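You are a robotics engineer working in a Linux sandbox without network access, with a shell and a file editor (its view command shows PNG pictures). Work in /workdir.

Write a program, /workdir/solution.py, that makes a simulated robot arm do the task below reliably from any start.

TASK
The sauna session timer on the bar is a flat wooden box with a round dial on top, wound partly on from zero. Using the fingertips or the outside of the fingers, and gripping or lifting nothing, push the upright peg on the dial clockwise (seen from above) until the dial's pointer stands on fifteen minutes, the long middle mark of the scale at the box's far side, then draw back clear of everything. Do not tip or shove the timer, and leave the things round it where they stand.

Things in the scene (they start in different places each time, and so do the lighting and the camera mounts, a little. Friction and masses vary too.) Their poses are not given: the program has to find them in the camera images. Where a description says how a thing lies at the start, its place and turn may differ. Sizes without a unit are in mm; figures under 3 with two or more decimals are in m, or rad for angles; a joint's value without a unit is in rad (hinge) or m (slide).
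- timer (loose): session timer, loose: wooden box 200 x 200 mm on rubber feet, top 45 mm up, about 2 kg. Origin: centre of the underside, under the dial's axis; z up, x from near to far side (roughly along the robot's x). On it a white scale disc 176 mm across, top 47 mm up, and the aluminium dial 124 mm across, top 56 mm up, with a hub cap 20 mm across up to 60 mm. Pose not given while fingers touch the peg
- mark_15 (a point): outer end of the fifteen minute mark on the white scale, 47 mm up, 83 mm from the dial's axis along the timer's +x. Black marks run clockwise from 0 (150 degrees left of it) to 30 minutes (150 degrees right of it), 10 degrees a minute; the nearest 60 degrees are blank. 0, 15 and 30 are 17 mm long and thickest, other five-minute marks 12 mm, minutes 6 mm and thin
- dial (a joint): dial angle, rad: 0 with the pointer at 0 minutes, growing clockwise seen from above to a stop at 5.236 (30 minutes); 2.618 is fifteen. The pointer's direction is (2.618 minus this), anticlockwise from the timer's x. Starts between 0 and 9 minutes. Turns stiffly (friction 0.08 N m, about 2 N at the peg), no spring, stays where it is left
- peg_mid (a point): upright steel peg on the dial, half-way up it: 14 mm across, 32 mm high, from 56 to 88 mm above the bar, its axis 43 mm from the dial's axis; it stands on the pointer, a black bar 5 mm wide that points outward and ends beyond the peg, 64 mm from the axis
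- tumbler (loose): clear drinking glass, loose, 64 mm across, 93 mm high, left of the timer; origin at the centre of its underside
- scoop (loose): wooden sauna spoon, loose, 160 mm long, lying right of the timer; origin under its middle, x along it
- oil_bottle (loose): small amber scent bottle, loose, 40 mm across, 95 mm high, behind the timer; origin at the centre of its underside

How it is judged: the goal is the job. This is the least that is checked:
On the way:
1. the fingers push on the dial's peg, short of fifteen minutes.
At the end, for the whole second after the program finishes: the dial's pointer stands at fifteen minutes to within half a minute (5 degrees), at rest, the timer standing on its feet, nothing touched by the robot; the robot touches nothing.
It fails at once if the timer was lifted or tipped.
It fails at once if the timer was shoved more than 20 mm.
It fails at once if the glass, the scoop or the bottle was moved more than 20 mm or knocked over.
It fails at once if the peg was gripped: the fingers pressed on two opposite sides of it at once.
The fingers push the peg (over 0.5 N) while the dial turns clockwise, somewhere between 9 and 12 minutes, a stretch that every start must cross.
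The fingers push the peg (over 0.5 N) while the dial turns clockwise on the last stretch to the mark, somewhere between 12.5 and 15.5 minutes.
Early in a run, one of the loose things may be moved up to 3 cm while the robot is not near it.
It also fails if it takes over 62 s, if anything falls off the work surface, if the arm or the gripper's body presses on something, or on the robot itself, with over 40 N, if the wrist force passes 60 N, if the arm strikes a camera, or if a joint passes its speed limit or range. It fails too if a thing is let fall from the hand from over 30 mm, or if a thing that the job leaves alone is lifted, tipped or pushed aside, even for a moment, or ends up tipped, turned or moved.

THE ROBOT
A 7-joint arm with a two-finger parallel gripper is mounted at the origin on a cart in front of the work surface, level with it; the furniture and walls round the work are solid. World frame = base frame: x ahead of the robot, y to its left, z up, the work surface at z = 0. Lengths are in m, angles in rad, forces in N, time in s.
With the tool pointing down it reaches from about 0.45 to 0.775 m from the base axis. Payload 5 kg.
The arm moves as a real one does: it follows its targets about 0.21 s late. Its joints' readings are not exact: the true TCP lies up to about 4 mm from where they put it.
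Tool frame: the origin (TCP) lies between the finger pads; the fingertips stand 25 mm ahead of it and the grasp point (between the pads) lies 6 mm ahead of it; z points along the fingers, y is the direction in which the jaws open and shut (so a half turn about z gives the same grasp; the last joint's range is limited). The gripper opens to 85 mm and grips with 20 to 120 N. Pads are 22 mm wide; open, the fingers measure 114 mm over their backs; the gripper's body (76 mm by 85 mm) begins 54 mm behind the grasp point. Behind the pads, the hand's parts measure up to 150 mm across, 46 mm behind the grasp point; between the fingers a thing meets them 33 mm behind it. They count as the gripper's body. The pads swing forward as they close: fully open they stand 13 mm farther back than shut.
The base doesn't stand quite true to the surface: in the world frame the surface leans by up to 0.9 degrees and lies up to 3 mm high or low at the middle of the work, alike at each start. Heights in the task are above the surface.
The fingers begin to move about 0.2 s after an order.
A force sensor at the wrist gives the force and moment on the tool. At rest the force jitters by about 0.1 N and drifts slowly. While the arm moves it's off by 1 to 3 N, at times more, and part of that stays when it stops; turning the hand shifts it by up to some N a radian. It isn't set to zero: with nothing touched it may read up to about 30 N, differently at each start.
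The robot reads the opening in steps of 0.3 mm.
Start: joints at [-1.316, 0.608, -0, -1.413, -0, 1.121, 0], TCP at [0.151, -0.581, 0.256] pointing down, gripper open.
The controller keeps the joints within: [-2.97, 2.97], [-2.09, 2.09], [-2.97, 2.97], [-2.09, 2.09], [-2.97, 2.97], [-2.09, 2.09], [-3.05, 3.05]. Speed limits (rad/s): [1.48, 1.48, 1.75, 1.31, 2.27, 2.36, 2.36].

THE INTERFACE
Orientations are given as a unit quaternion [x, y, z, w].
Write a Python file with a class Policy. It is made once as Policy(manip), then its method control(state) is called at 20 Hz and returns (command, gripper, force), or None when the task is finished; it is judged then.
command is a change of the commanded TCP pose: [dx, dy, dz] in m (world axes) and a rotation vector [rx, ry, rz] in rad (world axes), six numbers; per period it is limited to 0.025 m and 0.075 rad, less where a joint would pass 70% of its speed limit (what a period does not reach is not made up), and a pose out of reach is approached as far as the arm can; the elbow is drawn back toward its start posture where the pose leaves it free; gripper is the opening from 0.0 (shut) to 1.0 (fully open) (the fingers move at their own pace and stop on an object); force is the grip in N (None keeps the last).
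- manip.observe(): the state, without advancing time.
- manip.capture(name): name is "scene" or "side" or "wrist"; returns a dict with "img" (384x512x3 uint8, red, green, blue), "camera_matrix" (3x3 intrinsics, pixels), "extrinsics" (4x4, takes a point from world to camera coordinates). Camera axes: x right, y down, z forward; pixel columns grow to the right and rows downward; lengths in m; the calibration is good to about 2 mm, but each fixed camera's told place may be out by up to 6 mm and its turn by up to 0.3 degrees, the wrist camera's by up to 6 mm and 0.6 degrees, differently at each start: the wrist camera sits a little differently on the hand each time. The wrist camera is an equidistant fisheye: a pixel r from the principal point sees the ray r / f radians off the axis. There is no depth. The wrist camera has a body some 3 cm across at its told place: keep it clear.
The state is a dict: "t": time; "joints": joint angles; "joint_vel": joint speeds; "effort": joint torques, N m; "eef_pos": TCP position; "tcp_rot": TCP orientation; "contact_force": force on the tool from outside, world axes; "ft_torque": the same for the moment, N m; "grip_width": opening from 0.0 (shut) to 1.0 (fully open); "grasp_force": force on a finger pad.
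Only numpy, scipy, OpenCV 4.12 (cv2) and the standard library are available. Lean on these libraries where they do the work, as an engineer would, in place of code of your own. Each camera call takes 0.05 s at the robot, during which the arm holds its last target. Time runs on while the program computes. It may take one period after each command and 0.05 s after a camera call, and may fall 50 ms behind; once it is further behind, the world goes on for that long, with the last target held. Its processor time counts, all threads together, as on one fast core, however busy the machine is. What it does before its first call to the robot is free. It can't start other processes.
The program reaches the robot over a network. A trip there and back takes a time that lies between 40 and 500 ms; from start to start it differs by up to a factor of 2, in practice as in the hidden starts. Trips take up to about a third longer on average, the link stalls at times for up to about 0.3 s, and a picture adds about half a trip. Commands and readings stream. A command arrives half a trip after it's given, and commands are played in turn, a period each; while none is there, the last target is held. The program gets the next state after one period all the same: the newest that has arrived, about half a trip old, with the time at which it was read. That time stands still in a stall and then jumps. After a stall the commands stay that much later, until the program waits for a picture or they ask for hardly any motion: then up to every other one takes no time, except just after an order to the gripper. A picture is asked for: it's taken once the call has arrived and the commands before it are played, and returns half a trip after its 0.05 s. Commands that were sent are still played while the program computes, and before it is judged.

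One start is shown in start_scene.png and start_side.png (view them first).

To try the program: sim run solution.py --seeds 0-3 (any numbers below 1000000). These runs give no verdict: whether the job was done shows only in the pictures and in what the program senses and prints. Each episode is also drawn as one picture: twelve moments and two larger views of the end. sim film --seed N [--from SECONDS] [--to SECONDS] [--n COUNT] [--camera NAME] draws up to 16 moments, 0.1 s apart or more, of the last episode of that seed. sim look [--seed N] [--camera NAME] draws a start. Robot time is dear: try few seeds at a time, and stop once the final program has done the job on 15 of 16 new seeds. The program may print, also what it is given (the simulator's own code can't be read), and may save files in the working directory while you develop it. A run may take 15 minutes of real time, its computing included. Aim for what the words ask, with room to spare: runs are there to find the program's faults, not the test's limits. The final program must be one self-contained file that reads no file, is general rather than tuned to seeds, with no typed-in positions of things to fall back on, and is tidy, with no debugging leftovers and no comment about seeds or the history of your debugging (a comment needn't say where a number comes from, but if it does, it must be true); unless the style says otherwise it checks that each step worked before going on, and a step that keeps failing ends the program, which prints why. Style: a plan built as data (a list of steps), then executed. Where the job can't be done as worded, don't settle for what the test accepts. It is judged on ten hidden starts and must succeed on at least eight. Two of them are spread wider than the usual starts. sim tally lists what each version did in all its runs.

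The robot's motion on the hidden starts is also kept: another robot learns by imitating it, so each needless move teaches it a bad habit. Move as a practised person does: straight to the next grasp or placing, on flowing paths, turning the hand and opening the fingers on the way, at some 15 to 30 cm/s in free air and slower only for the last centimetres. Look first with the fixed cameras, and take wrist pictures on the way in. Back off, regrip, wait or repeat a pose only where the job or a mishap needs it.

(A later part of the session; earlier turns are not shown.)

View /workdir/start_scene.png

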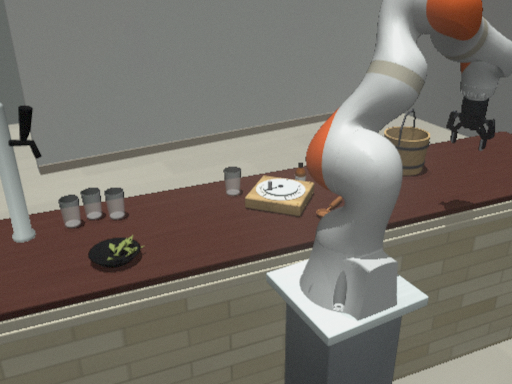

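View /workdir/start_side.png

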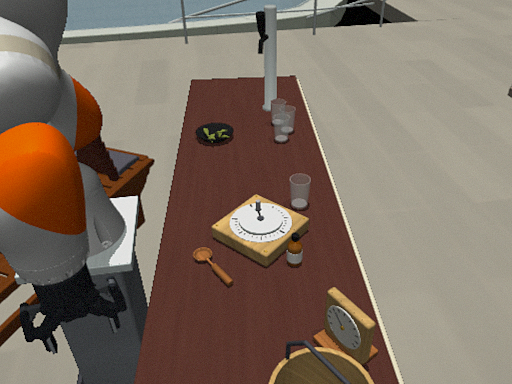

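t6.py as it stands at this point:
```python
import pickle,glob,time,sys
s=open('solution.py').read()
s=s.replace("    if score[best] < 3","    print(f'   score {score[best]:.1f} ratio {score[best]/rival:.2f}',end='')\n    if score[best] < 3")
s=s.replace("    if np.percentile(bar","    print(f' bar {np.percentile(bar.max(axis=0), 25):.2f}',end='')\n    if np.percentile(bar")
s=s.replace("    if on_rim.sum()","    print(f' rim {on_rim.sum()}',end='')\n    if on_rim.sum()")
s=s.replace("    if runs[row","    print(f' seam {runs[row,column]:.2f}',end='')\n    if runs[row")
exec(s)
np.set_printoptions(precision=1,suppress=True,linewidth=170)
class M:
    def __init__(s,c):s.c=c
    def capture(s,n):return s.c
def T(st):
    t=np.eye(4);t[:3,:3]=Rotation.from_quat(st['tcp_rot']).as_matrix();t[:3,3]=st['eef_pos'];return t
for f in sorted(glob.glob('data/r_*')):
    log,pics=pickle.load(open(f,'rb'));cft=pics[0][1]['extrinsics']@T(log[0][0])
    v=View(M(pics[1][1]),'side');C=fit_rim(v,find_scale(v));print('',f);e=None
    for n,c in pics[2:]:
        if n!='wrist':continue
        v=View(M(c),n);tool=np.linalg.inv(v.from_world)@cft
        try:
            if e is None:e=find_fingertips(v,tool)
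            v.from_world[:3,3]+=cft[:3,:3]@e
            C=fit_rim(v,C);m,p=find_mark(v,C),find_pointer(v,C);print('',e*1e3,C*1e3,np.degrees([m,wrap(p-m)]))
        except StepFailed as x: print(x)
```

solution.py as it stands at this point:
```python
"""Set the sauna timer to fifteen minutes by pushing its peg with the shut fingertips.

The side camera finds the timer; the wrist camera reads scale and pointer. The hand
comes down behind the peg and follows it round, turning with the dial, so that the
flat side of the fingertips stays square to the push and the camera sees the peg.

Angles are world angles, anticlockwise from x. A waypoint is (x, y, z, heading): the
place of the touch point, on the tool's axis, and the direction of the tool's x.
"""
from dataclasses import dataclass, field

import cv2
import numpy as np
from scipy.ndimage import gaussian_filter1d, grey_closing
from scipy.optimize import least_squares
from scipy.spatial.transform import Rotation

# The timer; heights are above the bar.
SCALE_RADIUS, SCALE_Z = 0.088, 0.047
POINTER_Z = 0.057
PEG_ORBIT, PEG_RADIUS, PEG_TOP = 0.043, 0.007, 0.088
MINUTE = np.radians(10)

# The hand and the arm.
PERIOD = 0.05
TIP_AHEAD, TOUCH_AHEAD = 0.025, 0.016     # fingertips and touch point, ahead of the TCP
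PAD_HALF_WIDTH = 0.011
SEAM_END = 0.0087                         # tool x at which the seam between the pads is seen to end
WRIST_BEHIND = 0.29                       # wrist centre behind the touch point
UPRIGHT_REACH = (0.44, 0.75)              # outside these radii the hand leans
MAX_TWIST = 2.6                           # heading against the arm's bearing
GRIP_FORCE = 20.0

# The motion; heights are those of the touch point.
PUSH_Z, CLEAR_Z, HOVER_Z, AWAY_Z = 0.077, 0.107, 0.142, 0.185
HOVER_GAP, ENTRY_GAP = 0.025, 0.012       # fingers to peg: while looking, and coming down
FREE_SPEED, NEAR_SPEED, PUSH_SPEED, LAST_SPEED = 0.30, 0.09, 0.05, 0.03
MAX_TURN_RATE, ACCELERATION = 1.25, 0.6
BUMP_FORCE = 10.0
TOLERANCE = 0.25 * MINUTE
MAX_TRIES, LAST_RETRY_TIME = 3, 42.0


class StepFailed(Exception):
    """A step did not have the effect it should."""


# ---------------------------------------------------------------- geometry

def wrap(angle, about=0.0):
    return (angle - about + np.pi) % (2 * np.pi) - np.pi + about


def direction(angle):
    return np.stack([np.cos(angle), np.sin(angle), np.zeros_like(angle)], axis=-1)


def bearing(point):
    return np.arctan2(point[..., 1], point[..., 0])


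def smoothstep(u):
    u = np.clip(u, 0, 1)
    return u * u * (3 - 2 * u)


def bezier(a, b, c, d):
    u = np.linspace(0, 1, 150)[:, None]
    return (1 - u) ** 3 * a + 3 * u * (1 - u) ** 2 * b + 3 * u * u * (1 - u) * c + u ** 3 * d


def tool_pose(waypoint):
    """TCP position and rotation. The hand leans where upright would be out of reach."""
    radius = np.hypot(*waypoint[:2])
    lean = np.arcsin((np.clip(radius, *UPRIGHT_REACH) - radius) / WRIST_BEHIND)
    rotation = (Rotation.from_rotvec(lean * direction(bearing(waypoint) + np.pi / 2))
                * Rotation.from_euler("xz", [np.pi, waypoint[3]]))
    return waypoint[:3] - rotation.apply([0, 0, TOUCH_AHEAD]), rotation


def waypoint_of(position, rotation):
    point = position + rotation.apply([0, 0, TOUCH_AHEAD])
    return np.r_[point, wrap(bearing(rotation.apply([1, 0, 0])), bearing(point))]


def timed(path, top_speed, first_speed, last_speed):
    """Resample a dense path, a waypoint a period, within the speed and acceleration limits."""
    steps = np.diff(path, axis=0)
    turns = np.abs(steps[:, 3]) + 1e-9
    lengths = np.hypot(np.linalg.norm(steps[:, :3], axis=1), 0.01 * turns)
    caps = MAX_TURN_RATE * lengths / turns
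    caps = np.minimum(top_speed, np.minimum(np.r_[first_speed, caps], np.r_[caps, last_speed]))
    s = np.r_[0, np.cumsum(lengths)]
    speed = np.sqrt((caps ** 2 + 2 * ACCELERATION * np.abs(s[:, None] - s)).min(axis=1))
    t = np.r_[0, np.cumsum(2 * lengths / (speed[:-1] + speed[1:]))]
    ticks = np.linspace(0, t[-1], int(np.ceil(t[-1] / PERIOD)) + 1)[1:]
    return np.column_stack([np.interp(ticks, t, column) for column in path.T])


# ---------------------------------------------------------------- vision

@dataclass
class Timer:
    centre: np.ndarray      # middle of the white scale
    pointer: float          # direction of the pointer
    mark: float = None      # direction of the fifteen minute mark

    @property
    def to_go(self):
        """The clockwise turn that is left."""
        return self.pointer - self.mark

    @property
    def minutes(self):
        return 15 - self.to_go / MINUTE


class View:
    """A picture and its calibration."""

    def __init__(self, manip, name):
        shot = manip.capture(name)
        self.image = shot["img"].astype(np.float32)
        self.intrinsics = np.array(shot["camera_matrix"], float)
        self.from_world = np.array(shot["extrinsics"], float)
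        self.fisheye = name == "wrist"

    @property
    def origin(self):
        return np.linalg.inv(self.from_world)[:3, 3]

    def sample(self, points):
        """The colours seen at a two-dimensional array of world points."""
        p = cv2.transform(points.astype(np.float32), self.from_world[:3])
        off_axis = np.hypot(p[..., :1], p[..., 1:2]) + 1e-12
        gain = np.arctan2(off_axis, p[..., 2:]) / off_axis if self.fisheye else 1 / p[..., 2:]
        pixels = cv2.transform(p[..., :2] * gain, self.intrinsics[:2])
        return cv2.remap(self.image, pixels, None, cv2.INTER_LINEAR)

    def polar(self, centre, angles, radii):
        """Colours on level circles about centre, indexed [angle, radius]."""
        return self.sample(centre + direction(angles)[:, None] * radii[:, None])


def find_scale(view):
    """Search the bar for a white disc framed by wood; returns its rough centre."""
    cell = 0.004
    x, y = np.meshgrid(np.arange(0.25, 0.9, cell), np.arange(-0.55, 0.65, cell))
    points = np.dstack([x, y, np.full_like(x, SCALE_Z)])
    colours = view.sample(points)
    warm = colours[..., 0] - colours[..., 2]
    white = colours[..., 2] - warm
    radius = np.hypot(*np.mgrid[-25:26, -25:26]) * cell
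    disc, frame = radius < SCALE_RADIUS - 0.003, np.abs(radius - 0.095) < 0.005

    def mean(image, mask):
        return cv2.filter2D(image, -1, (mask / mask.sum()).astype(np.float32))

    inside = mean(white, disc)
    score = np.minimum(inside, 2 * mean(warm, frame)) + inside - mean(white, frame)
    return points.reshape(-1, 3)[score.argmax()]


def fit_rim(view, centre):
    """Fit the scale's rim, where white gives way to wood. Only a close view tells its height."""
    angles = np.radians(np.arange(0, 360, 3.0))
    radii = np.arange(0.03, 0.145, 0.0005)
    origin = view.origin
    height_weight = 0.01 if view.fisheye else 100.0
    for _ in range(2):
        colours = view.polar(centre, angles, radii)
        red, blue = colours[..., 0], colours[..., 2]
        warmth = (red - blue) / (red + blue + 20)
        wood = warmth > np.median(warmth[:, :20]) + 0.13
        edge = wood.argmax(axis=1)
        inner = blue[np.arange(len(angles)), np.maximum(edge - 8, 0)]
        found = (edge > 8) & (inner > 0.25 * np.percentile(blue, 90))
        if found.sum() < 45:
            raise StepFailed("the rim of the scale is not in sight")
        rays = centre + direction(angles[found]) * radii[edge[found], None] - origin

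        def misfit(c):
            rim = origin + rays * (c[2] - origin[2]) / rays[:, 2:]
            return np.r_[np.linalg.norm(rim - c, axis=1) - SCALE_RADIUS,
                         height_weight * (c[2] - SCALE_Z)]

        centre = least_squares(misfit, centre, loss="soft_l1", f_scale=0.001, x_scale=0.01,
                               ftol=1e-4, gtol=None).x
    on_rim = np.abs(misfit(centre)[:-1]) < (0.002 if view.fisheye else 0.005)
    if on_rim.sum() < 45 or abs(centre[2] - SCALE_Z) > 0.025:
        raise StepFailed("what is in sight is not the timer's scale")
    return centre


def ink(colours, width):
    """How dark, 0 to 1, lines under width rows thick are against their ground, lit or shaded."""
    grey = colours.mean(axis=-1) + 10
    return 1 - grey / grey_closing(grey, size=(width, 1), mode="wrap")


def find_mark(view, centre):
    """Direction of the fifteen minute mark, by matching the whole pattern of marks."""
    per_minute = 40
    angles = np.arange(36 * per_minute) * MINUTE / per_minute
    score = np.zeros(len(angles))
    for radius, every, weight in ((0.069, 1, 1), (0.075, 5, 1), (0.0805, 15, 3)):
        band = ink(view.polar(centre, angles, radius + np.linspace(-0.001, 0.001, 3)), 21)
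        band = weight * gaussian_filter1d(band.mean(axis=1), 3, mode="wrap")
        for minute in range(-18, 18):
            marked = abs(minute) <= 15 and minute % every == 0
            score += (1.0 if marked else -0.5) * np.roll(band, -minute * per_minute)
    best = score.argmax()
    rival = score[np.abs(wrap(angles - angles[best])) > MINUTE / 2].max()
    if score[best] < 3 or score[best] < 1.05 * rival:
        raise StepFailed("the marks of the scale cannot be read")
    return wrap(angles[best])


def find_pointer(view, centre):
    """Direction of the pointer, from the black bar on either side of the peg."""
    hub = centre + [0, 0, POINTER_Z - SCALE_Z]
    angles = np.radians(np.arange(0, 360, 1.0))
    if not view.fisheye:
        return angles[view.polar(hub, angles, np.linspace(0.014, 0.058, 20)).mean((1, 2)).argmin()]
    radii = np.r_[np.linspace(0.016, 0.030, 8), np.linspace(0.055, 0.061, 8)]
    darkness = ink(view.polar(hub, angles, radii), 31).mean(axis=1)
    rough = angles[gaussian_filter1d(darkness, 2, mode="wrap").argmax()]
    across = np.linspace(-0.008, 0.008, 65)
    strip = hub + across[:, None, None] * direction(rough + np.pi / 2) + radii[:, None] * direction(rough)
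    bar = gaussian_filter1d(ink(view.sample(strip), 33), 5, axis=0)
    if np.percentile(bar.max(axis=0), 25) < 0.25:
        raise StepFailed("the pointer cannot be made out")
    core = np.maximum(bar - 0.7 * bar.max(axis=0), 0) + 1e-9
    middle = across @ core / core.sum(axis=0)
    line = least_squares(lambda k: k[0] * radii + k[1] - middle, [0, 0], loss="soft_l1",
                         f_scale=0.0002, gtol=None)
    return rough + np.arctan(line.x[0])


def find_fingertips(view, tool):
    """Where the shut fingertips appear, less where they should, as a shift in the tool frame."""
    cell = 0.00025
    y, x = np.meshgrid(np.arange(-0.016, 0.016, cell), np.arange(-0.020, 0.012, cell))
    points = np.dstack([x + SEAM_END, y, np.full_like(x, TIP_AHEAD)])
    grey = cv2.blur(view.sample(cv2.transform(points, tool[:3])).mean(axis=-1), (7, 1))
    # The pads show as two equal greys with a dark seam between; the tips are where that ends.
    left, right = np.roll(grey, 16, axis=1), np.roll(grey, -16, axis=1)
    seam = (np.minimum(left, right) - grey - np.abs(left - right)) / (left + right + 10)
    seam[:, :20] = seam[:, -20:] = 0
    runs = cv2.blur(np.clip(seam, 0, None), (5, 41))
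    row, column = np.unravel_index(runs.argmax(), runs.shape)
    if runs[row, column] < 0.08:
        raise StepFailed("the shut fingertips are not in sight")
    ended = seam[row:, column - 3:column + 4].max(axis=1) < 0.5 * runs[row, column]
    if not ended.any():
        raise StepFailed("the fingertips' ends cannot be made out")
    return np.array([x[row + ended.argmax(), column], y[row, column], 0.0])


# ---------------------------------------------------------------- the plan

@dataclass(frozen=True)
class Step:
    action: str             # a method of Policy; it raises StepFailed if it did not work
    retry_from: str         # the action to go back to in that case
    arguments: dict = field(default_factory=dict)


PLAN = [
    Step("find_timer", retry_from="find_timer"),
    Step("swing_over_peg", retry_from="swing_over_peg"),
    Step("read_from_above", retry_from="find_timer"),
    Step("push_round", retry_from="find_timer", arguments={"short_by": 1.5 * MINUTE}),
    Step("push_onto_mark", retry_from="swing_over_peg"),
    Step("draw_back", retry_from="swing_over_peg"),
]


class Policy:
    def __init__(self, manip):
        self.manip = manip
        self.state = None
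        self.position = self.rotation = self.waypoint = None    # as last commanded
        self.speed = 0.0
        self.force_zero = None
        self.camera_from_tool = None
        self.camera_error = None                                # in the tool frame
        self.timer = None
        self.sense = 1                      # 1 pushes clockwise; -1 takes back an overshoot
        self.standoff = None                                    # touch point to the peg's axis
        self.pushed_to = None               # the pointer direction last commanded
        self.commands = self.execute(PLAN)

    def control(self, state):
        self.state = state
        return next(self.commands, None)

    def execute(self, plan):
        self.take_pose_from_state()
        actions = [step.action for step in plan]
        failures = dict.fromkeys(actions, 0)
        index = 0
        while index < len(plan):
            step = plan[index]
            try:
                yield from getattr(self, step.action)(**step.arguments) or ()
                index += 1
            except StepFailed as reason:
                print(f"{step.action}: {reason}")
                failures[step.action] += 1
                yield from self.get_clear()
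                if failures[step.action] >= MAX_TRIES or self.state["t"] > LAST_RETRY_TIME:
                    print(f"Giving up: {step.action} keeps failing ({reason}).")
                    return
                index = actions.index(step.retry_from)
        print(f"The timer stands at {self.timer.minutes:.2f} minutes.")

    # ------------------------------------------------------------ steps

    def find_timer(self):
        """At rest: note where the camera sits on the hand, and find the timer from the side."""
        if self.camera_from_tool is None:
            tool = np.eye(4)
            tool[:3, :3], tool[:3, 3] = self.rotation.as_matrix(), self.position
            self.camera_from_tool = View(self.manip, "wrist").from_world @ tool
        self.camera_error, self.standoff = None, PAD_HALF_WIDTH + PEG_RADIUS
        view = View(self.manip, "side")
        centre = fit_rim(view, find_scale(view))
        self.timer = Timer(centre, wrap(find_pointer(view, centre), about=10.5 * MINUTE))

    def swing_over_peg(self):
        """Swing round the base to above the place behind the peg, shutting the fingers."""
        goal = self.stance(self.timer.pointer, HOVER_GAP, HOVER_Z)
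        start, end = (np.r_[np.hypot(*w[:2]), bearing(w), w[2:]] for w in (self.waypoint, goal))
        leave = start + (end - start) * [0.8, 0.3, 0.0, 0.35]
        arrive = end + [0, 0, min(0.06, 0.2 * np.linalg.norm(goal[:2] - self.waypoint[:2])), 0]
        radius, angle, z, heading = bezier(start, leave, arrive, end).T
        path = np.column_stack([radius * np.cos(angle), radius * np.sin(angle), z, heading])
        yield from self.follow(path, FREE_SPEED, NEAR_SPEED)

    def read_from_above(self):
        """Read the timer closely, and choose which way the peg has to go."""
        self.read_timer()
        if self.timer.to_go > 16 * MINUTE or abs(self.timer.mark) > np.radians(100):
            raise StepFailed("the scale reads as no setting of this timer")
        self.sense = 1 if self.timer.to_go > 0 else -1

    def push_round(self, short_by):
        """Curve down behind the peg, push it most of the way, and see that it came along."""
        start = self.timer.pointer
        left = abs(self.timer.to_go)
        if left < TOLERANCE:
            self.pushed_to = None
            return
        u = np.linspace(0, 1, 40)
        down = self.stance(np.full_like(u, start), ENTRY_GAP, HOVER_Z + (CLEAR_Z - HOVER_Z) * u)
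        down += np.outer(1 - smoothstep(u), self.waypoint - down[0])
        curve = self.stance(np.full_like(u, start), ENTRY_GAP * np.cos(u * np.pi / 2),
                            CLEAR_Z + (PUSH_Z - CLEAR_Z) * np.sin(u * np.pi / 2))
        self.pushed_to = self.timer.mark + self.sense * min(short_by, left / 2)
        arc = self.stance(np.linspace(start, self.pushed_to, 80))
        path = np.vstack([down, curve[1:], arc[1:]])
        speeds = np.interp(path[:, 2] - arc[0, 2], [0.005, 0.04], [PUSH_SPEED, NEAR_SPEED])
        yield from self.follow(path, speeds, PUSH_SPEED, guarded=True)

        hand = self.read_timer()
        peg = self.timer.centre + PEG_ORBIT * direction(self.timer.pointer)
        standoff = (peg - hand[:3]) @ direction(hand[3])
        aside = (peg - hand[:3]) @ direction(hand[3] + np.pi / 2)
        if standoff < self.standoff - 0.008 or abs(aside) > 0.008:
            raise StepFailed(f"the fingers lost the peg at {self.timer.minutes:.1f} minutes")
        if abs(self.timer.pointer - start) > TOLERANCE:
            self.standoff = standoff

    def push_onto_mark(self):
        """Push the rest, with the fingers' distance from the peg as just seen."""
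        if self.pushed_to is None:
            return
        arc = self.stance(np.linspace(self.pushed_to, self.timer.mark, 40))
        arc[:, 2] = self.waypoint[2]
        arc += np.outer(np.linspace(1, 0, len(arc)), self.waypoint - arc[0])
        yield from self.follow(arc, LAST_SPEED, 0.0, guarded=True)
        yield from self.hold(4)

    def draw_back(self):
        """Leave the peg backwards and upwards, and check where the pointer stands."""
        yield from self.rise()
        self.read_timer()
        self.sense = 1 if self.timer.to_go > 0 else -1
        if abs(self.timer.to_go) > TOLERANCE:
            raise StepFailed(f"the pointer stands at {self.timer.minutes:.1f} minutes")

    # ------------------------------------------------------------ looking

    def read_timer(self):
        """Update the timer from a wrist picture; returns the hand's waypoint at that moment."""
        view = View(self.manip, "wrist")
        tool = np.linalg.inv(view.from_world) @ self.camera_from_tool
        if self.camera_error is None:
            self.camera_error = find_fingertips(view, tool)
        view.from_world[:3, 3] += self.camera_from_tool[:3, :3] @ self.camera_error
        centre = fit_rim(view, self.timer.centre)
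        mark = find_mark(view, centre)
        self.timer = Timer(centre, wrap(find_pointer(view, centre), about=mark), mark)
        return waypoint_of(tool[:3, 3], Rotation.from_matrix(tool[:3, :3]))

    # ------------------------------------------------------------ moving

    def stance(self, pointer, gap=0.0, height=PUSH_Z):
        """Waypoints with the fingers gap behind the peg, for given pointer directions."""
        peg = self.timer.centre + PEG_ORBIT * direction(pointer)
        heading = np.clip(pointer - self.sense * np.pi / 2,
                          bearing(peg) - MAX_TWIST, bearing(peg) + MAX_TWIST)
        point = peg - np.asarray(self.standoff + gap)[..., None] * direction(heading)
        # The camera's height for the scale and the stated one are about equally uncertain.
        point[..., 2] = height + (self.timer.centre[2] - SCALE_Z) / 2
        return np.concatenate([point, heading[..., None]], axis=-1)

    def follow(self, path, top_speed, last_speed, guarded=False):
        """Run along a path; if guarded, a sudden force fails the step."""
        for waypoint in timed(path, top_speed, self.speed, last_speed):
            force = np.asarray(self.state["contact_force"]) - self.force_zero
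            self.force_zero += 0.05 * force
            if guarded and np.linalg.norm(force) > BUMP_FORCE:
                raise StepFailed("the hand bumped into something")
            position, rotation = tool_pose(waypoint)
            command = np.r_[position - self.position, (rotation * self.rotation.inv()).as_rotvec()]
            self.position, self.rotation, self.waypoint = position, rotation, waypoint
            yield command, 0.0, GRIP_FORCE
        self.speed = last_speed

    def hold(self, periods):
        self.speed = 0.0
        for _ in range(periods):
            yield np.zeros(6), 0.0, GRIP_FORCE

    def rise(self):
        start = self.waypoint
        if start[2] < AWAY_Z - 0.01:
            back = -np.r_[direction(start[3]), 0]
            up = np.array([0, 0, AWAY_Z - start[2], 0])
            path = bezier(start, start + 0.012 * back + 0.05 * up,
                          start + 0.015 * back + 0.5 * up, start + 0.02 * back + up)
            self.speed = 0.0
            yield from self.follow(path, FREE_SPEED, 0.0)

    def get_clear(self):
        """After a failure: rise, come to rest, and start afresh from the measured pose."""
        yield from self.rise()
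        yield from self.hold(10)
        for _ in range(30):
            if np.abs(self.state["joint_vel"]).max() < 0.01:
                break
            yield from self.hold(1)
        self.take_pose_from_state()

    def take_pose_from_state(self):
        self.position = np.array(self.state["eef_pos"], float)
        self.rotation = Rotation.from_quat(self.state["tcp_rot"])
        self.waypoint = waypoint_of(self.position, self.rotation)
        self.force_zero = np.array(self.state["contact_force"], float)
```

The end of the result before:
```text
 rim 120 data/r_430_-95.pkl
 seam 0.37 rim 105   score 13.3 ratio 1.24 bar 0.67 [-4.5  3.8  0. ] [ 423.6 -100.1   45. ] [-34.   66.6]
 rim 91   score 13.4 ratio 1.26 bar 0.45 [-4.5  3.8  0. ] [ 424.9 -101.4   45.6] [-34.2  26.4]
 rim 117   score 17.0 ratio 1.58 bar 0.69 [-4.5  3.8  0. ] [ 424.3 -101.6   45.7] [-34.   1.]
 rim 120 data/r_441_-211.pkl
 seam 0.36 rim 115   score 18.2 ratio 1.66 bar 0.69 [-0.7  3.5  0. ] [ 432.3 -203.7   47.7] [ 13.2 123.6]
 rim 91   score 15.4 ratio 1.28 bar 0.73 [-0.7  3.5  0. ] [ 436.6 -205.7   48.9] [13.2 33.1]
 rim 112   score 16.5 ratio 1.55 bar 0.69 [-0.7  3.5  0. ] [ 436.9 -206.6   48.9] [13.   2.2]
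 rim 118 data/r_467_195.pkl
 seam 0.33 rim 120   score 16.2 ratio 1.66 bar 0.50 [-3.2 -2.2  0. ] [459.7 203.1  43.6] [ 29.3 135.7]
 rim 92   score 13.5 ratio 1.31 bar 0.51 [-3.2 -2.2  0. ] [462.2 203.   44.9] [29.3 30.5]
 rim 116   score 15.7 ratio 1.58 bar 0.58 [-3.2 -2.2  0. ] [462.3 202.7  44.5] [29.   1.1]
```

```bash
cd /workdir; sed -i 's/1.05 \* rival/1.1 * rival/' solution.py; cat solution.py hook.py > dev.py; sim run dev.py --seeds 4-9 | grep -v drawn; python t6.py
```

```text
seed 4: ran (9.21 s)
  peaks (forces smoothed over 0.04 s; joint_speed as a share of its limit): {'wrist_N': 4.96, 'joint_speed': 0.35}
  printed:
    side [571.6  47.1  47. ] 63
    t=3.63 C=[570.8  53.   39.5] mark=-3.3 min=8.34 standoff=23.0 aside=26.0 z=161 cam=[2.5 2.5]
    t=5.70 C=[572.8  52.5  39.8] mark=-3.3 min=11.84 standoff=16.1 aside=1.6 z=73 cam=[2.5 2.5]
    t=7.71 C=[573.8  52.4  39.7] mark=-3.3 min=14.91 standoff=34.2 aside=0.6 z=169 cam=[2.5 2.5]
    The timer stands at 14.91 minutes.
    maxq [1.32 0.88 0.19 1.61 0.15 1.12 1.7 ] 572_47
seed 5: ran (9.6 s)
  peaks (forces smoothed over 0.04 s; joint_speed as a share of its limit): {'wrist_N': 4.65, 'joint_speed': 0.41}
  printed:
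    side [435.9 117.8  47. ] 93
    t=3.49 C=[434.2 113.3  41.8] mark=-21.5 min=3.56 standoff=30.4 aside=20.6 z=162 cam=[5.  4.5]
    t=6.33 C=[437.4 113.7  42.2] mark=-21.5 min=12.18 standoff=17.3 aside=3.3 z=74 cam=[5.  4.5]
    t=8.13 C=[437.6 112.7  41.5] mark=-21.5 min=14.94 standoff=36.7 aside=0.3 z=169 cam=[5.  4.5]
    The timer stands at 14.94 minutes.
    maxq [1.32 0.68 0.39 2.01 0.28 1.12 2.09] 436_118
seed 6: ran (14.62 s)
  peaks (forces smoothed over 0.04 s; joint_speed as a share of its limit): {'wrist_N': 4.71, 'joint_speed': 0.35}
  printed:
    side [513.  -10.2  47. ] 120
    t=2.97 C=[505.7 -10.2  48.5] mark=-22.5 min=0.69 standoff=44.8 aside=28.9 z=163 cam=[-5.5  6. ]
    t=6.23 C=[507.6 -20.   49.2] mark=-22.5 min=11.58 standoff=22.9 aside=1.0 z=78 cam=[-5.5  6. ]
    t=8.11 C=[505.5 -21.1  48.6] mark=-22.5 min=14.72 standoff=41.4 aside=-2.0 z=170 cam=[-5.5  6. ]
    draw_back: the pointer stands at 14.7 minutes
    t=10.68 C=[505.6 -21.2  48.5] mark=-22.5 min=14.72 standoff=45.4 aside=-0.6 z=166 cam=[-5.5  6. ]
    t=11.86 C=[505.5 -21.1  49. ] mark=-22.5 min=14.72 standoff=29.0 aside=-0.1 z=84 cam=[-5.5  6. ]
    t=13.18 C=[505.4 -21.1  48.6] mark=-22.5 min=14.97 standoff=41.4 aside=-0.5 z=170 cam=[-5.5  6. ]
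    The timer stands at 14.97 minutes.
    maxq [1.32 0.77 0.41 1.95 0.3  1.12 1.94] 513_-10
seed 7: ran (8.72 s)
  peaks (forces smoothed over 0.04 s; joint_speed as a share of its limit): {'wrist_N': 3.73, 'joint_speed': 0.35}
  printed:
    side [556.6  20.8  47. ] 13
    t=3.56 C=[557.8  18.6  45.7] mark=-51.3 min=8.57 standoff=19.4 aside=3.7 z=161 cam=[-1.   0.5]
    t=5.54 C=[558.1  17.9  46.1] mark=-51.3 min=12.24 standoff=18.5 aside=0.9 z=76 cam=[-1.   0.5]
    t=7.24 C=[557.8  18.   45.4] mark=-51.3 min=14.91 standoff=36.8 aside=-0.4 z=170 cam=[-1.   0.5]
    The timer stands at 14.91 minutes.
    maxq [1.32 0.84 0.18 1.51 0.18 1.12 2.4 ] 557_21
seed 8: ran (9.77 s)
  peaks (forces smoothed over 0.04 s; joint_speed as a share of its limit): {'wrist_N': 4.6, 'joint_speed': 0.37}
  printed:
    side [474.2 102.1  47. ] 119
    t=3.38 C=[469.1 113.   43.8] mark=-6.8 min=2.44 standoff=45.6 aside=39.4 z=162 cam=[-2.5  0.3]
    t=6.59 C=[470.2 111.9  46. ] mark=-7.3 min=12.07 standoff=18.4 aside=0.7 z=75 cam=[-2.5  0.3]
    t=8.32 C=[469.3 111.8  45.8] mark=-7.0 min=14.97 standoff=37.0 aside=-1.2 z=170 cam=[-2.5  0.3]
    The timer stands at 14.97 minutes.
    maxq [1.32 0.73 0.44 2.   0.31 1.12 1.85] 474_102
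seed 9: ran (14.28 s)
  peaks (forces smoothed over 0.04 s; joint_speed as a share of its limit): {'wrist_N': 4.78, 'joint_speed': 0.38}
  printed:
    side [572.9 -72.3  47. ] 154
    t=2.80 C=[574.5 -69.2  46.3] mark=32.5 min=2.89 standoff=69.1 aside=13.9 z=164 cam=[-3.7  6.5]
    t=5.80 C=[579.8 -75.1  47.3] mark=32.3 min=11.62 standoff=21.1 aside=-2.5 z=76 cam=[-3.7  6.5]
    t=7.69 C=[579.5 -77.8  47.4] mark=32.3 min=14.73 standoff=39.6 aside=-2.2 z=170 cam=[-3.7  6.5]
    draw_back: the pointer stands at 14.7 minutes
    t=10.28 C=[579.5 -77.8  46.4] mark=32.3 min=14.73 standoff=44.2 aside=-0.2 z=166 cam=[-3.7  6.5]
    t=11.47 C=[579.8 -77.2  47.2] mark=32.3 min=14.74 standoff=27.1 aside=0.6 z=83 cam=[-3.7  6.5]
    t=12.82 C=[579.5 -77.7  47.4] mark=32.3 min=15.00 standoff=39.8 aside=-0.9 z=170 cam=[-3.7  6.5]
    The timer stands at 15.00 minutes.
    maxq [1.32 0.85 0.43 1.74 0.32 1.12 1.04] 573_-72
6 run
 rim 120 data/r_430_-95.pkl
 seam 0.37 rim 105   score 13.3 ratio 1.24 bar 0.67 [-4.5  3.8  0. ] [ 423.6 -100.1   45. ] [-34.   66.6]
 rim 91   score 13.4 ratio 1.26 bar 0.45 [-4.5  3.8  0. ] [ 424.9 -101.4   45.6] [-34.2  26.4]
 rim 117   score 17.0 ratio 1.58 bar 0.69 [-4.5  3.8  0. ] [ 424.3 -101.6   45.7] [-34.   1.]
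 rim 118 data/r_436_118.pkl
 seam 0.36 rim 109   score 17.0 ratio 1.68 bar 0.72 [5.  4.5 0. ] [434.2 113.3  41.8] [-21.5 114.4]
 rim 86   score 13.2 ratio 1.37 bar 0.76 [5.  4.5 0. ] [437.4 113.7  42.2] [-21.5  28.2]
 rim 111   score 16.8 ratio 1.56 bar 0.59 [5.  4.5 0. ] [437.6 112.7  41.5] [-21.5   0.6]
 rim 120 data/r_441_-211.pkl
 seam 0.36 rim 115   score 18.2 ratio 1.66 bar 0.69 [-0.7  3.5  0. ] [ 432.3 -203.7   47.7] [ 13.2 123.6]
 rim 91   score 15.4 ratio 1.28 bar 0.73 [-0.7  3.5  0. ] [ 436.6 -205.7   48.9] [13.2 33.1]
 rim 112   score 16.5 ratio 1.55 bar 0.69 [-0.7  3.5  0. ] [ 436.9 -206.6   48.9] [13.   2.2]
 rim 118 data/r_467_195.pkl
 seam 0.33 rim 120   score 16.2 ratio 1.66 bar 0.50 [-3.2 -2.2  0. ] [459.7 203.1  43.6] [ 29.3 135.7]
 rim 92   score 13.5 ratio 1.31 bar 0.51 [-3.2 -2.2  0. ] [462.2 203.   44.9] [29.3 30.5]
 rim 116   score 15.7 ratio 1.58 bar 0.58 [-3.2 -2.2  0. ] [462.3 202.7  44.5] [29.   1.1]
 rim 118 data/r_474_102.pkl
 seam 0.38 rim 115   score 16.6 ratio 1.62 bar 0.67 [-2.5  0.3  0. ] [469.1 113.   43.8] [ -6.8 125.6]
 rim 91   score 14.4 ratio 1.28 bar 0.80 [-2.5  0.3  0. ] [470.2 111.9  46. ] [-7.3 29.3]
 rim 115   score 18.8 ratio 1.61 bar 0.76 [-2.5  0.3  0. ] [469.3 111.8  45.8] [-7.   0.3]
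 rim 117 data/r_513_-10.pkl
 seam 0.38 rim 114   score 19.2 ratio 1.63 bar 0.74 [-5.5  6.   0. ] [505.7 -10.2  48.5] [-22.5 143.1]
 rim 92   score 15.6 ratio 1.32 bar 0.79 [-5.5  6.   0. ] [507.6 -20.   49.2] [-22.5  34.2]
 rim 117   score 19.1 ratio 1.65 bar 0.71 [-5.5  6.   0. ] [505.5 -21.1  48.6] [-22.5   2.8]
 rim 117   score 19.2 ratio 1.63 bar 0.71 [-5.5  6.   0. ] [505.6 -21.2  48.5] [-22.5   2.8]
 rim 93   score 17.1 ratio 1.50 bar 0.77 [-5.5  6.   0. ] [505.5 -21.1  49. ] [-22.5   2.8]
 rim 113   score 18.7 ratio 1.66 bar 0.71 [-5.5  6.   0. ] [505.4 -21.1  48.6] [-22.5   0.3]
 rim 119 data/r_557_21.pkl
 seam 0.37 rim 106   score 15.6 ratio 1.35 bar 0.72 [-1.   0.5  0. ] [557.8  18.6  45.7] [-51.3  64.3]
 rim 92   score 14.8 ratio 1.32 bar 0.75 [-1.   0.5  0. ] [558.1  17.9  46.1] [-51.3  27.6]
 rim 113   score 19.3 ratio 1.66 bar 0.70 [-1.   0.5  0. ] [557.8  18.   45.4] [-51.3   0.9]
 rim 117 data/r_572_47.pkl
 seam 0.26 rim 107   score 14.6 ratio 1.31 bar 0.63 [2.5 2.5 0. ] [570.8  53.   39.5] [-3.3 66.6]
 rim 90   score 13.6 ratio 1.32 bar 0.70 [2.5 2.5 0. ] [572.8  52.5  39.8] [-3.3 31.6]
 rim 111   score 17.9 ratio 1.62 bar 0.67 [2.5 2.5 0. ] [573.8  52.4  39.7] [-3.3  0.9]
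 rim 120 data/r_573_-72.pkl
 seam 0.24 rim 120   score 13.1 ratio 1.61 bar 0.49 [-3.7  6.5  0. ] [574.5 -69.2  46.3] [ 32.5 121.1]
 rim 92   score 12.6 ratio 1.24 bar 0.64 [-3.7  6.5  0. ] [579.8 -75.1  47.3] [32.3 33.8]
 rim 113   score 15.3 ratio 1.64 bar 0.56 [-3.7  6.5  0. ] [579.5 -77.8  47.4] [32.3  2.7]
 rim 116   score 15.3 ratio 1.59 bar 0.57 [-3.7  6.5  0. ] [579.5 -77.8  46.4] [32.3  2.7]
 rim 92   score 14.9 ratio 1.44 bar 0.63 [-3.7  6.5  0. ] [579.8 -77.2  47.2] [32.3  2.6]
 rim 111   score 15.2 ratio 1.66 bar 0.57 [-3.7  6.5  0. ] [579.5 -77.7  47.4] [32.3 -0. ]
```

```bash
cd /workdir; sim film --seed 6 --from 0.3 --to 14.5 --n 2 --camera side; sim film --seed 9 --from 0.3 --to 14.2 --n 2 --camera side; ls -t pics | head -3; python - <<'E'
import glob,os,cv2
for f in sorted(glob.glob('/workdir/pics/*'),key=os.path.getmtime)[-2:]: print(f,cv2.imread(f).shape)
E
cat > t7.py <<'E'
import pickle,glob
from solution import *
np.set_printoptions(precision=1,suppress=True,linewidth=170)
class M:
    def __init__(s,c):s.c=c
    def capture(s,n):return s.c
def T(st):
    t=np.eye(4);t[:3,:3]=Rotation.from_quat(st['tcp_rot']).as_matrix();t[:3,3]=st['eef_pos'];return t
crops=[]
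for f in sorted(glob.glob('data/r_*')):
    log,pics=pickle.load(open(f,'rb'));cft=pics[0][1]['extrinsics']@T(log[0][0])
    v=View(M(pics[1][1]),'side');C=fit_rim(v,find_scale(v));A=[];b=[];es=[]
    for n,c in pics[2:5]:
        v=View(M(c),n);tool=np.linalg.inv(v.from_world)@cft
        try: es.append(find_fingertips(v,tool)[:2]*1e3)
        except StepFailed: pass
        C=fit_rim(v,C);A.append(np.c_[np.eye(2),tool[:2,:2]]);b.append(C[:2]*1e3)
    x,res,*_=np.linalg.lstsq(np.vstack(A),np.hstack(b),rcond=None)
    print(f,'from turn',x[2:],res,'z',round(C[2]*1e3,1),'seam',*es)
    crops.append(cv2.resize(pics[0][1]['img'][220:330,120:420,::-1],None,fx=2,fy=2))
cv2.imwrite('pics/m.png',np.vstack([np.hstack(crops[i:i+3]) for i in(0,3,6)]))
E
python t7.py
```

```text
picture: /workdir/pics/part_0_6.png
picture: /workdir/pics/part_1_9.png
part_1_9.png
part_0_6.png
film_15_9.png
/workdir/pics/part_0_6.png (450, 1200, 3)
/workdir/pics/part_1_9.png (450, 1200, 3)
data/r_430_-95.pkl from turn [-5.1  2.2] [0.4] z 45.7 seam [-4.5  3.8] [-10.2   3.8] [-4.7  3.8]
data/r_436_118.pkl from turn [3.4 2.9] [0.1] z 41.6 seam [5.  4.5] [-0.5  4.5] [4.8 4.5]
data/r_441_-211.pkl from turn [0.2 0.5] [0.1] z 48.9 seam [-0.7  3.5] [-5.5  4. ] [-2.  4.]
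data/r_467_195.pkl from turn [-2.8 -3.7] [0.1] z 44.6 seam [-3.2 -2.2] [-7.7 -2.2] [-3.2 -2.2]
data/r_474_102.pkl from turn [-2.  -0.4] [0.2] z 45.7 seam [-2.5  0.3] [-8.2  0.3] [-2.5  0.3]
data/r_513_-10.pkl from turn [-1.1  2.1] [0.1] z 48.6 seam [-5.5  6. ] [-7.7  5.8] [-3.   5.8]
data/r_557_21.pkl from turn [-1.2 -0.1] [0.1] z 45.3 seam [-1.   0.5] [-6.2  0.5] [-1.   0.5]
data/r_572_47.pkl from turn [0.5 0.7] [0.2] z 39.7 seam [2.5 2.5] [-3.2  2.5] [2.5 2.5]
data/r_573_-72.pkl from turn [1.3 3.7] [0.1] z 47.5 seam [-3.7  6.5] [-6.7  5.8] [-5.   6.8]
```

View /workdir/pics/part_0_6.png

```bash
cd /workdir; python - <<'E'
import pickle,cv2,numpy as np
rows=[]
for t in ('513_-10','573_-72','572_47','557_21'):
    log,pics=pickle.load(open(f'data/r_{t}.pkl','rb'))
    rows.append(np.hstack([cv2.resize((255*(c['img'][190:290,210:330,::-1]/255)**.6).astype(np.uint8),None,fx=4,fy=4,interpolation=cv2.INTER_CUBIC) for n,c in pics[2:5]]))
cv2.imwrite('pics/m.png',np.vstack(rows))
for f in('part_0_6','part_1_9'):
    im=cv2.imread(f'pics/{f}.png');a,b=im[:,:600],im[:,600:]
    cv2.imwrite(f'pics/d_{f}.png',cv2.resize(np.hstack([a[170:340,220:440],b[170:340,220:440],np.clip(cv2.absdiff(a,b)[170:340,220:440]*3.,0,255).astype(np.uint8)]),None,fx=3,fy=3))
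cv2.imwrite('pics/a.png',np.vstack([cv2.imread(f'pics/d_{f}.png') for f in('part_0_6','part_1_9')]))
E
```

View /workdir/pics/m.png

View /workdir/pics/a.png

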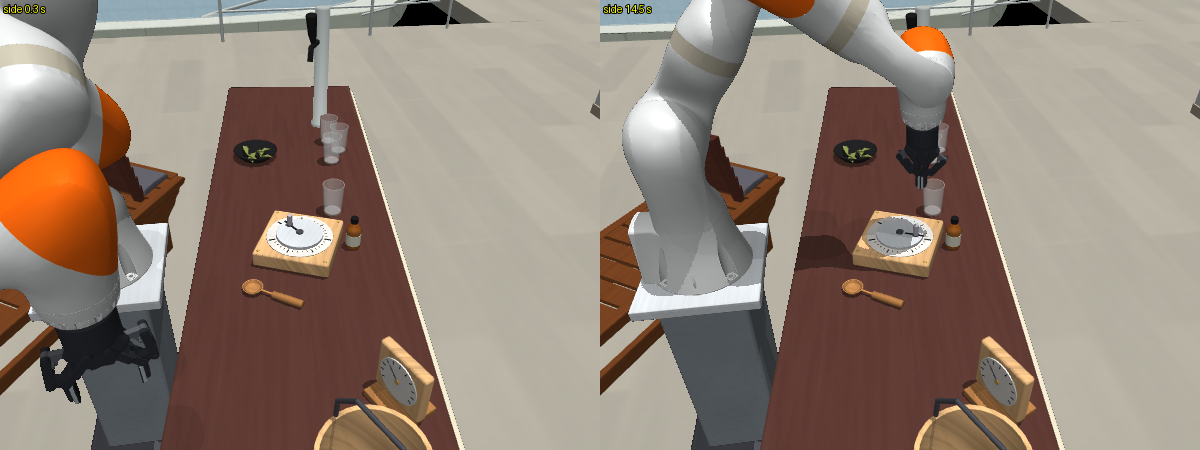

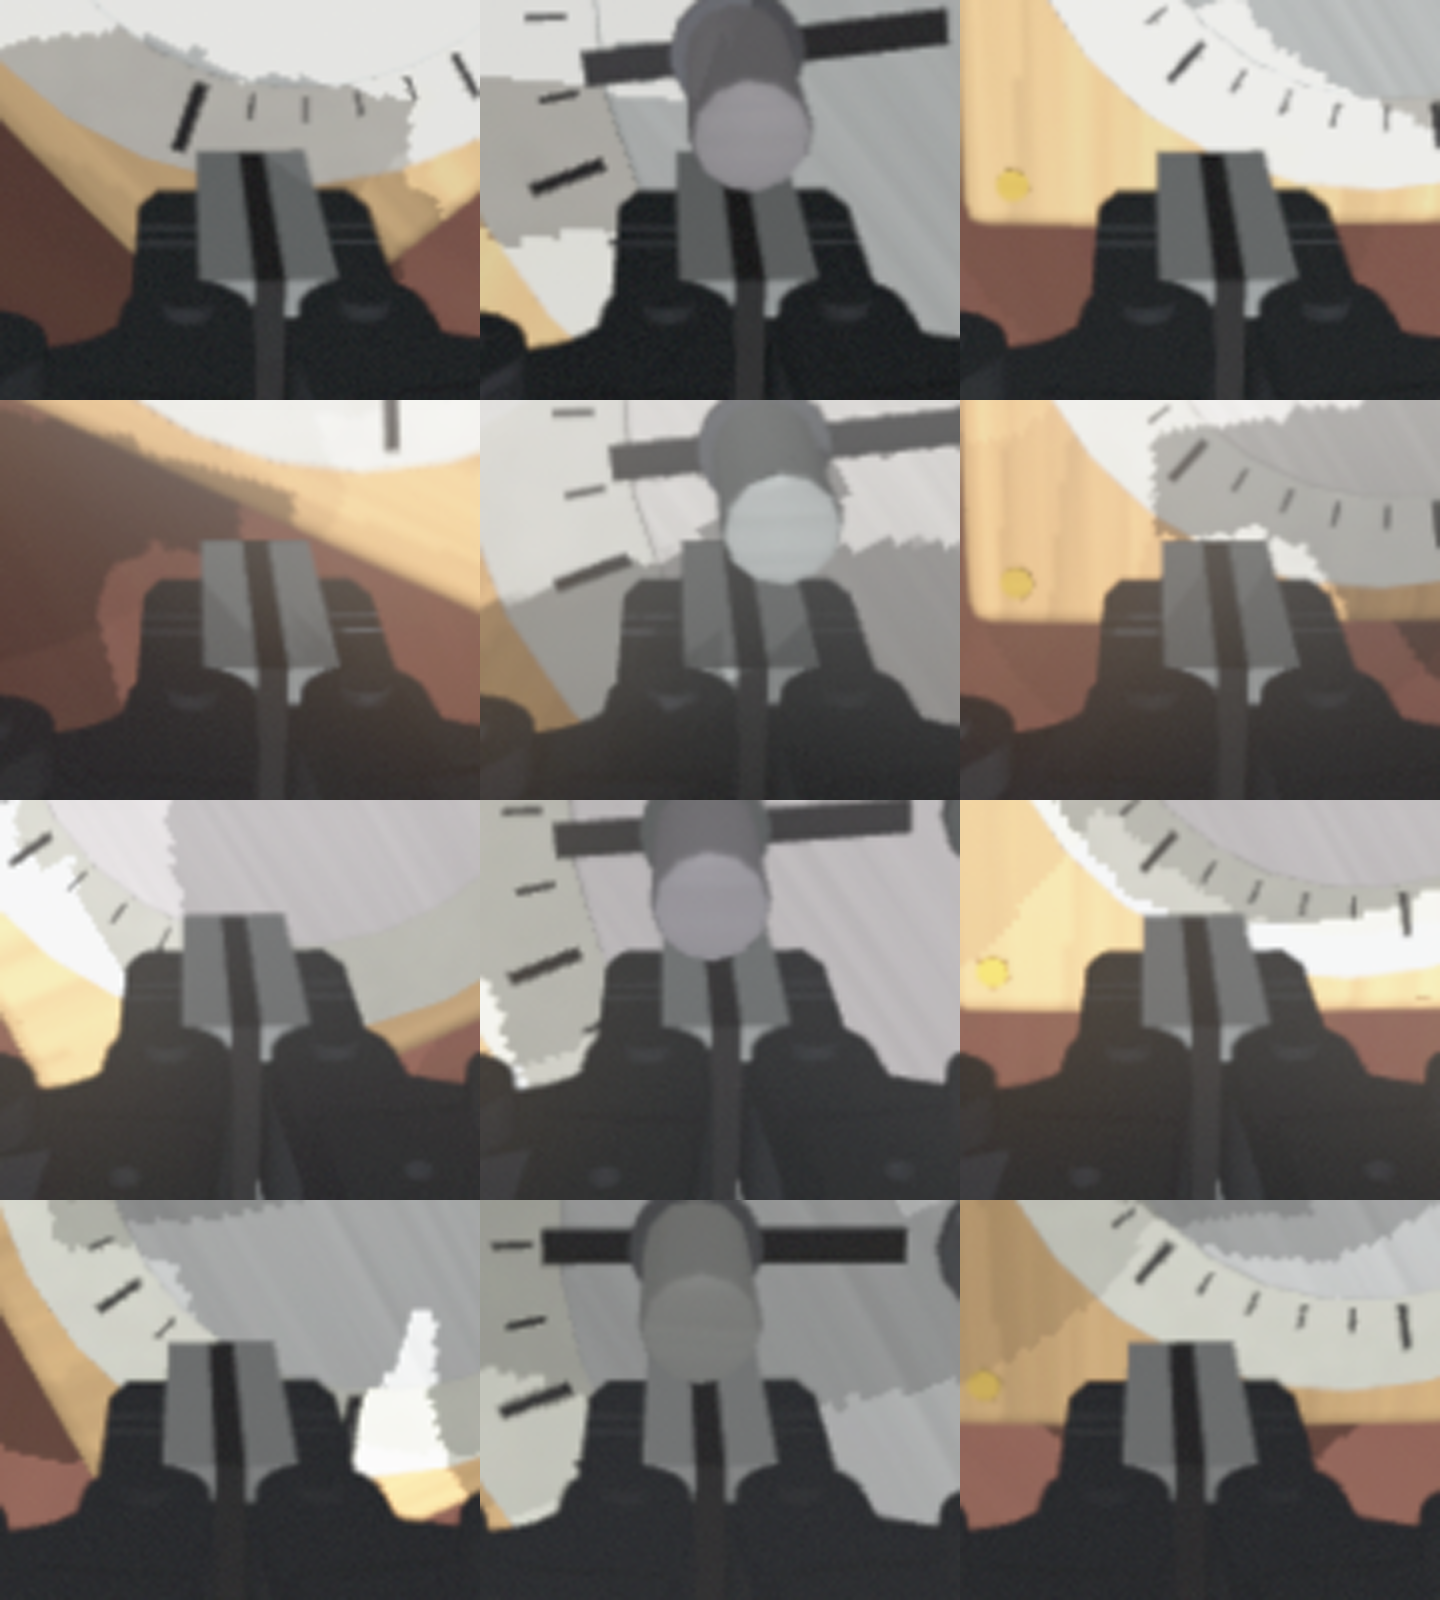

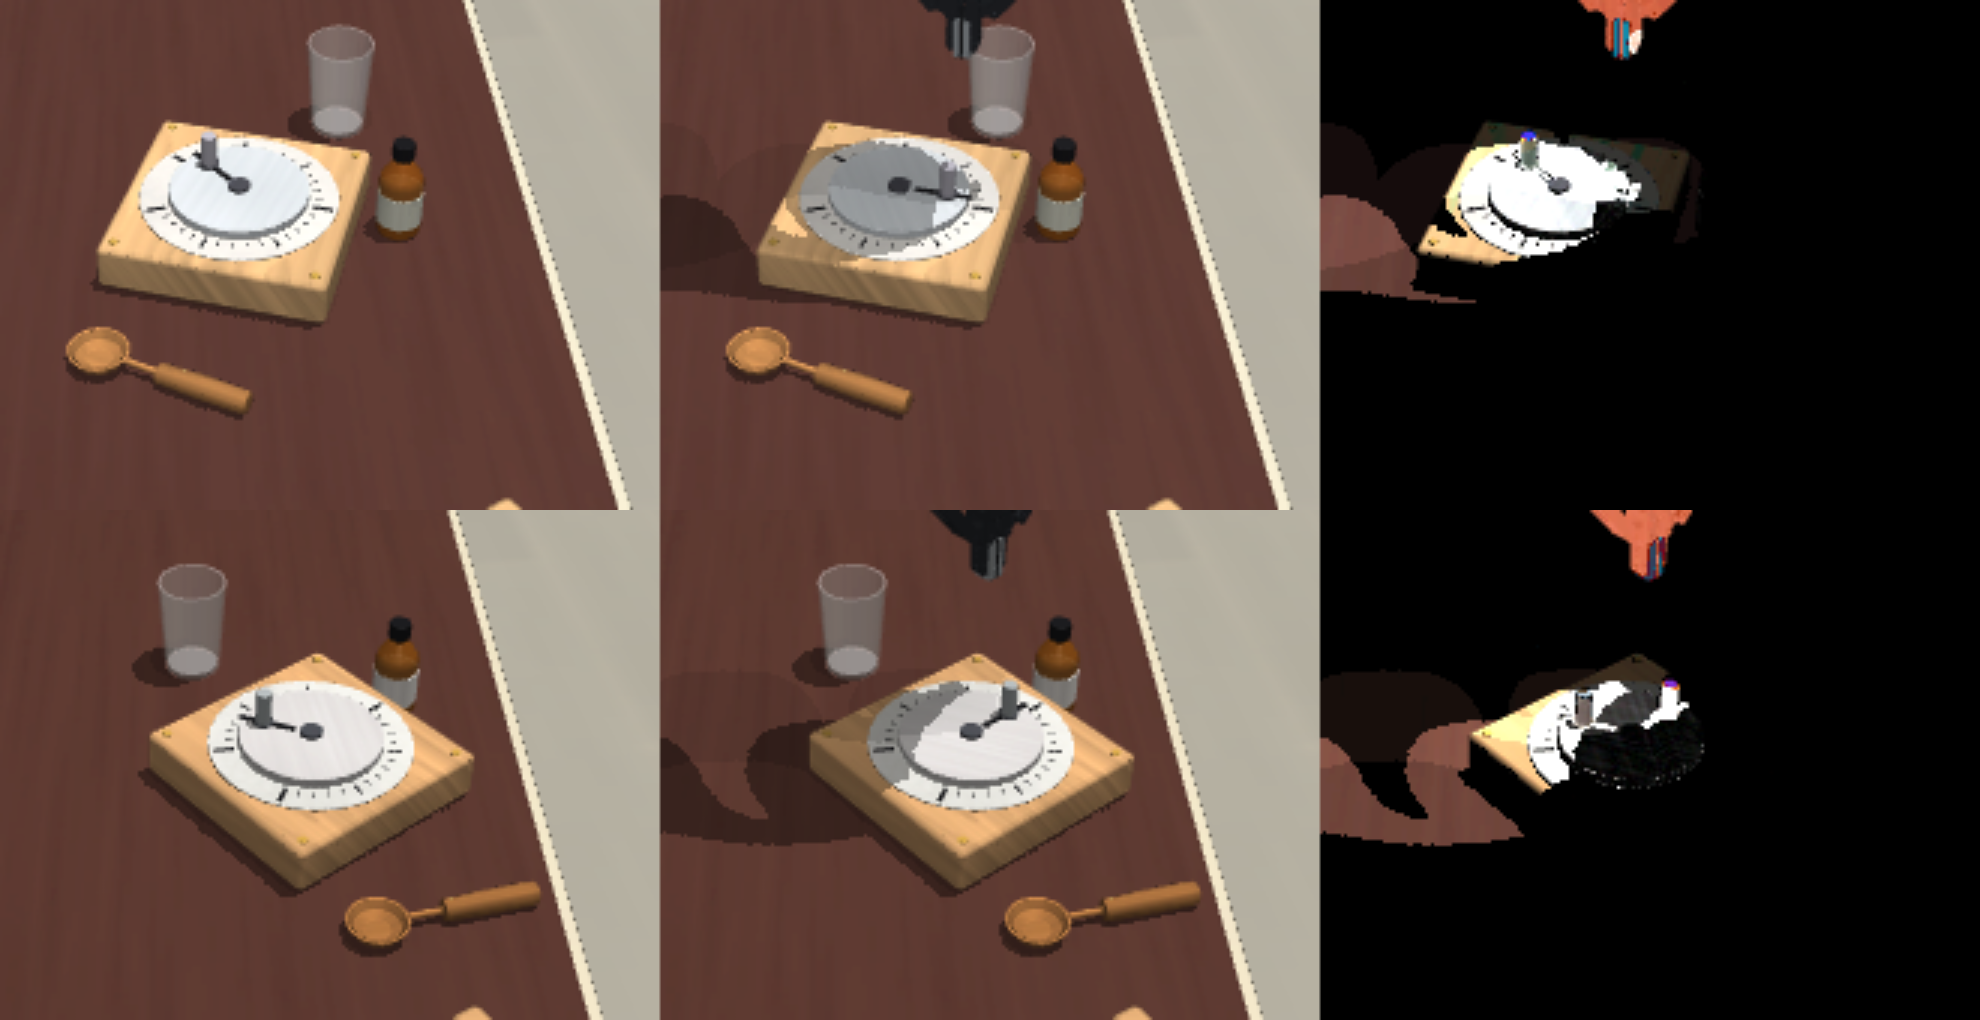

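```bash
cd /workdir; python - <<'E'
s=open('solution.py').read()
a=s.index("    ended = seam[row:");b=s.index("# ---------------------------------------------------------------- the plan")
s=s[:a]+'''    faint = 0.5 * runs[row, column]
    track = [column]
    for row in range(row, len(seam)):
        near = seam[row, track[-1] - 3:track[-1] + 4]
        if near.max() < faint:
            return np.array([x[row, 0], np.median(y[0, track[-9:]]), 0.0])
        track.append(track[-1] - 3 + near.argmax())
    raise StepFailed("the fingertips' ends cannot be made out")


'''+s[b:]
open('solution.py','w').write(s)
E
python t7.py
```

```text
data/r_430_-95.pkl from turn [-5.1  2.2] [0.4] z 45.7 seam [-4.5  2.5] [-10.2   3.3] [-4.7  2.5]
data/r_436_118.pkl from turn [3.4 2.9] [0.1] z 41.6 seam [5. 3.] [-0.5  4. ] [5. 3.]
data/r_441_-211.pkl from turn [0.2 0.5] [0.1] z 48.9 seam [-0.7  2. ] [-5.2  2.3] [-0.7  2. ]
data/r_467_195.pkl from turn [-2.8 -3.7] [0.1] z 44.6 seam [-3.2 -3. ] [-7.7 -2.7] [-3.2 -2.7]
data/r_474_102.pkl from turn [-2.  -0.4] [0.2] z 45.7 seam [-2.5 -0.5] [-8.2 -0.2] [-2.5 -0.5]
data/r_513_-10.pkl from turn [-1.1  2.1] [0.1] z 48.6 seam [-2.5  3.3] [-7.7  4.5] [-2.5  3.8]
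data/r_557_21.pkl from turn [-1.2 -0.1] [0.1] z 45.3 seam [-1.  -0.2] [-6.2  0.3] [-1.  -0.2]
data/r_572_47.pkl from turn [0.5 0.7] [0.2] z 39.7 seam [2.5 1.3] [-3.2  2. ] [2.5 1.5]
data/r_573_-72.pkl from turn [1.3 3.7] [0.1] z 47.5 seam [-0.7  4. ] [-6.2  4.8] [-1.   4.3]
```

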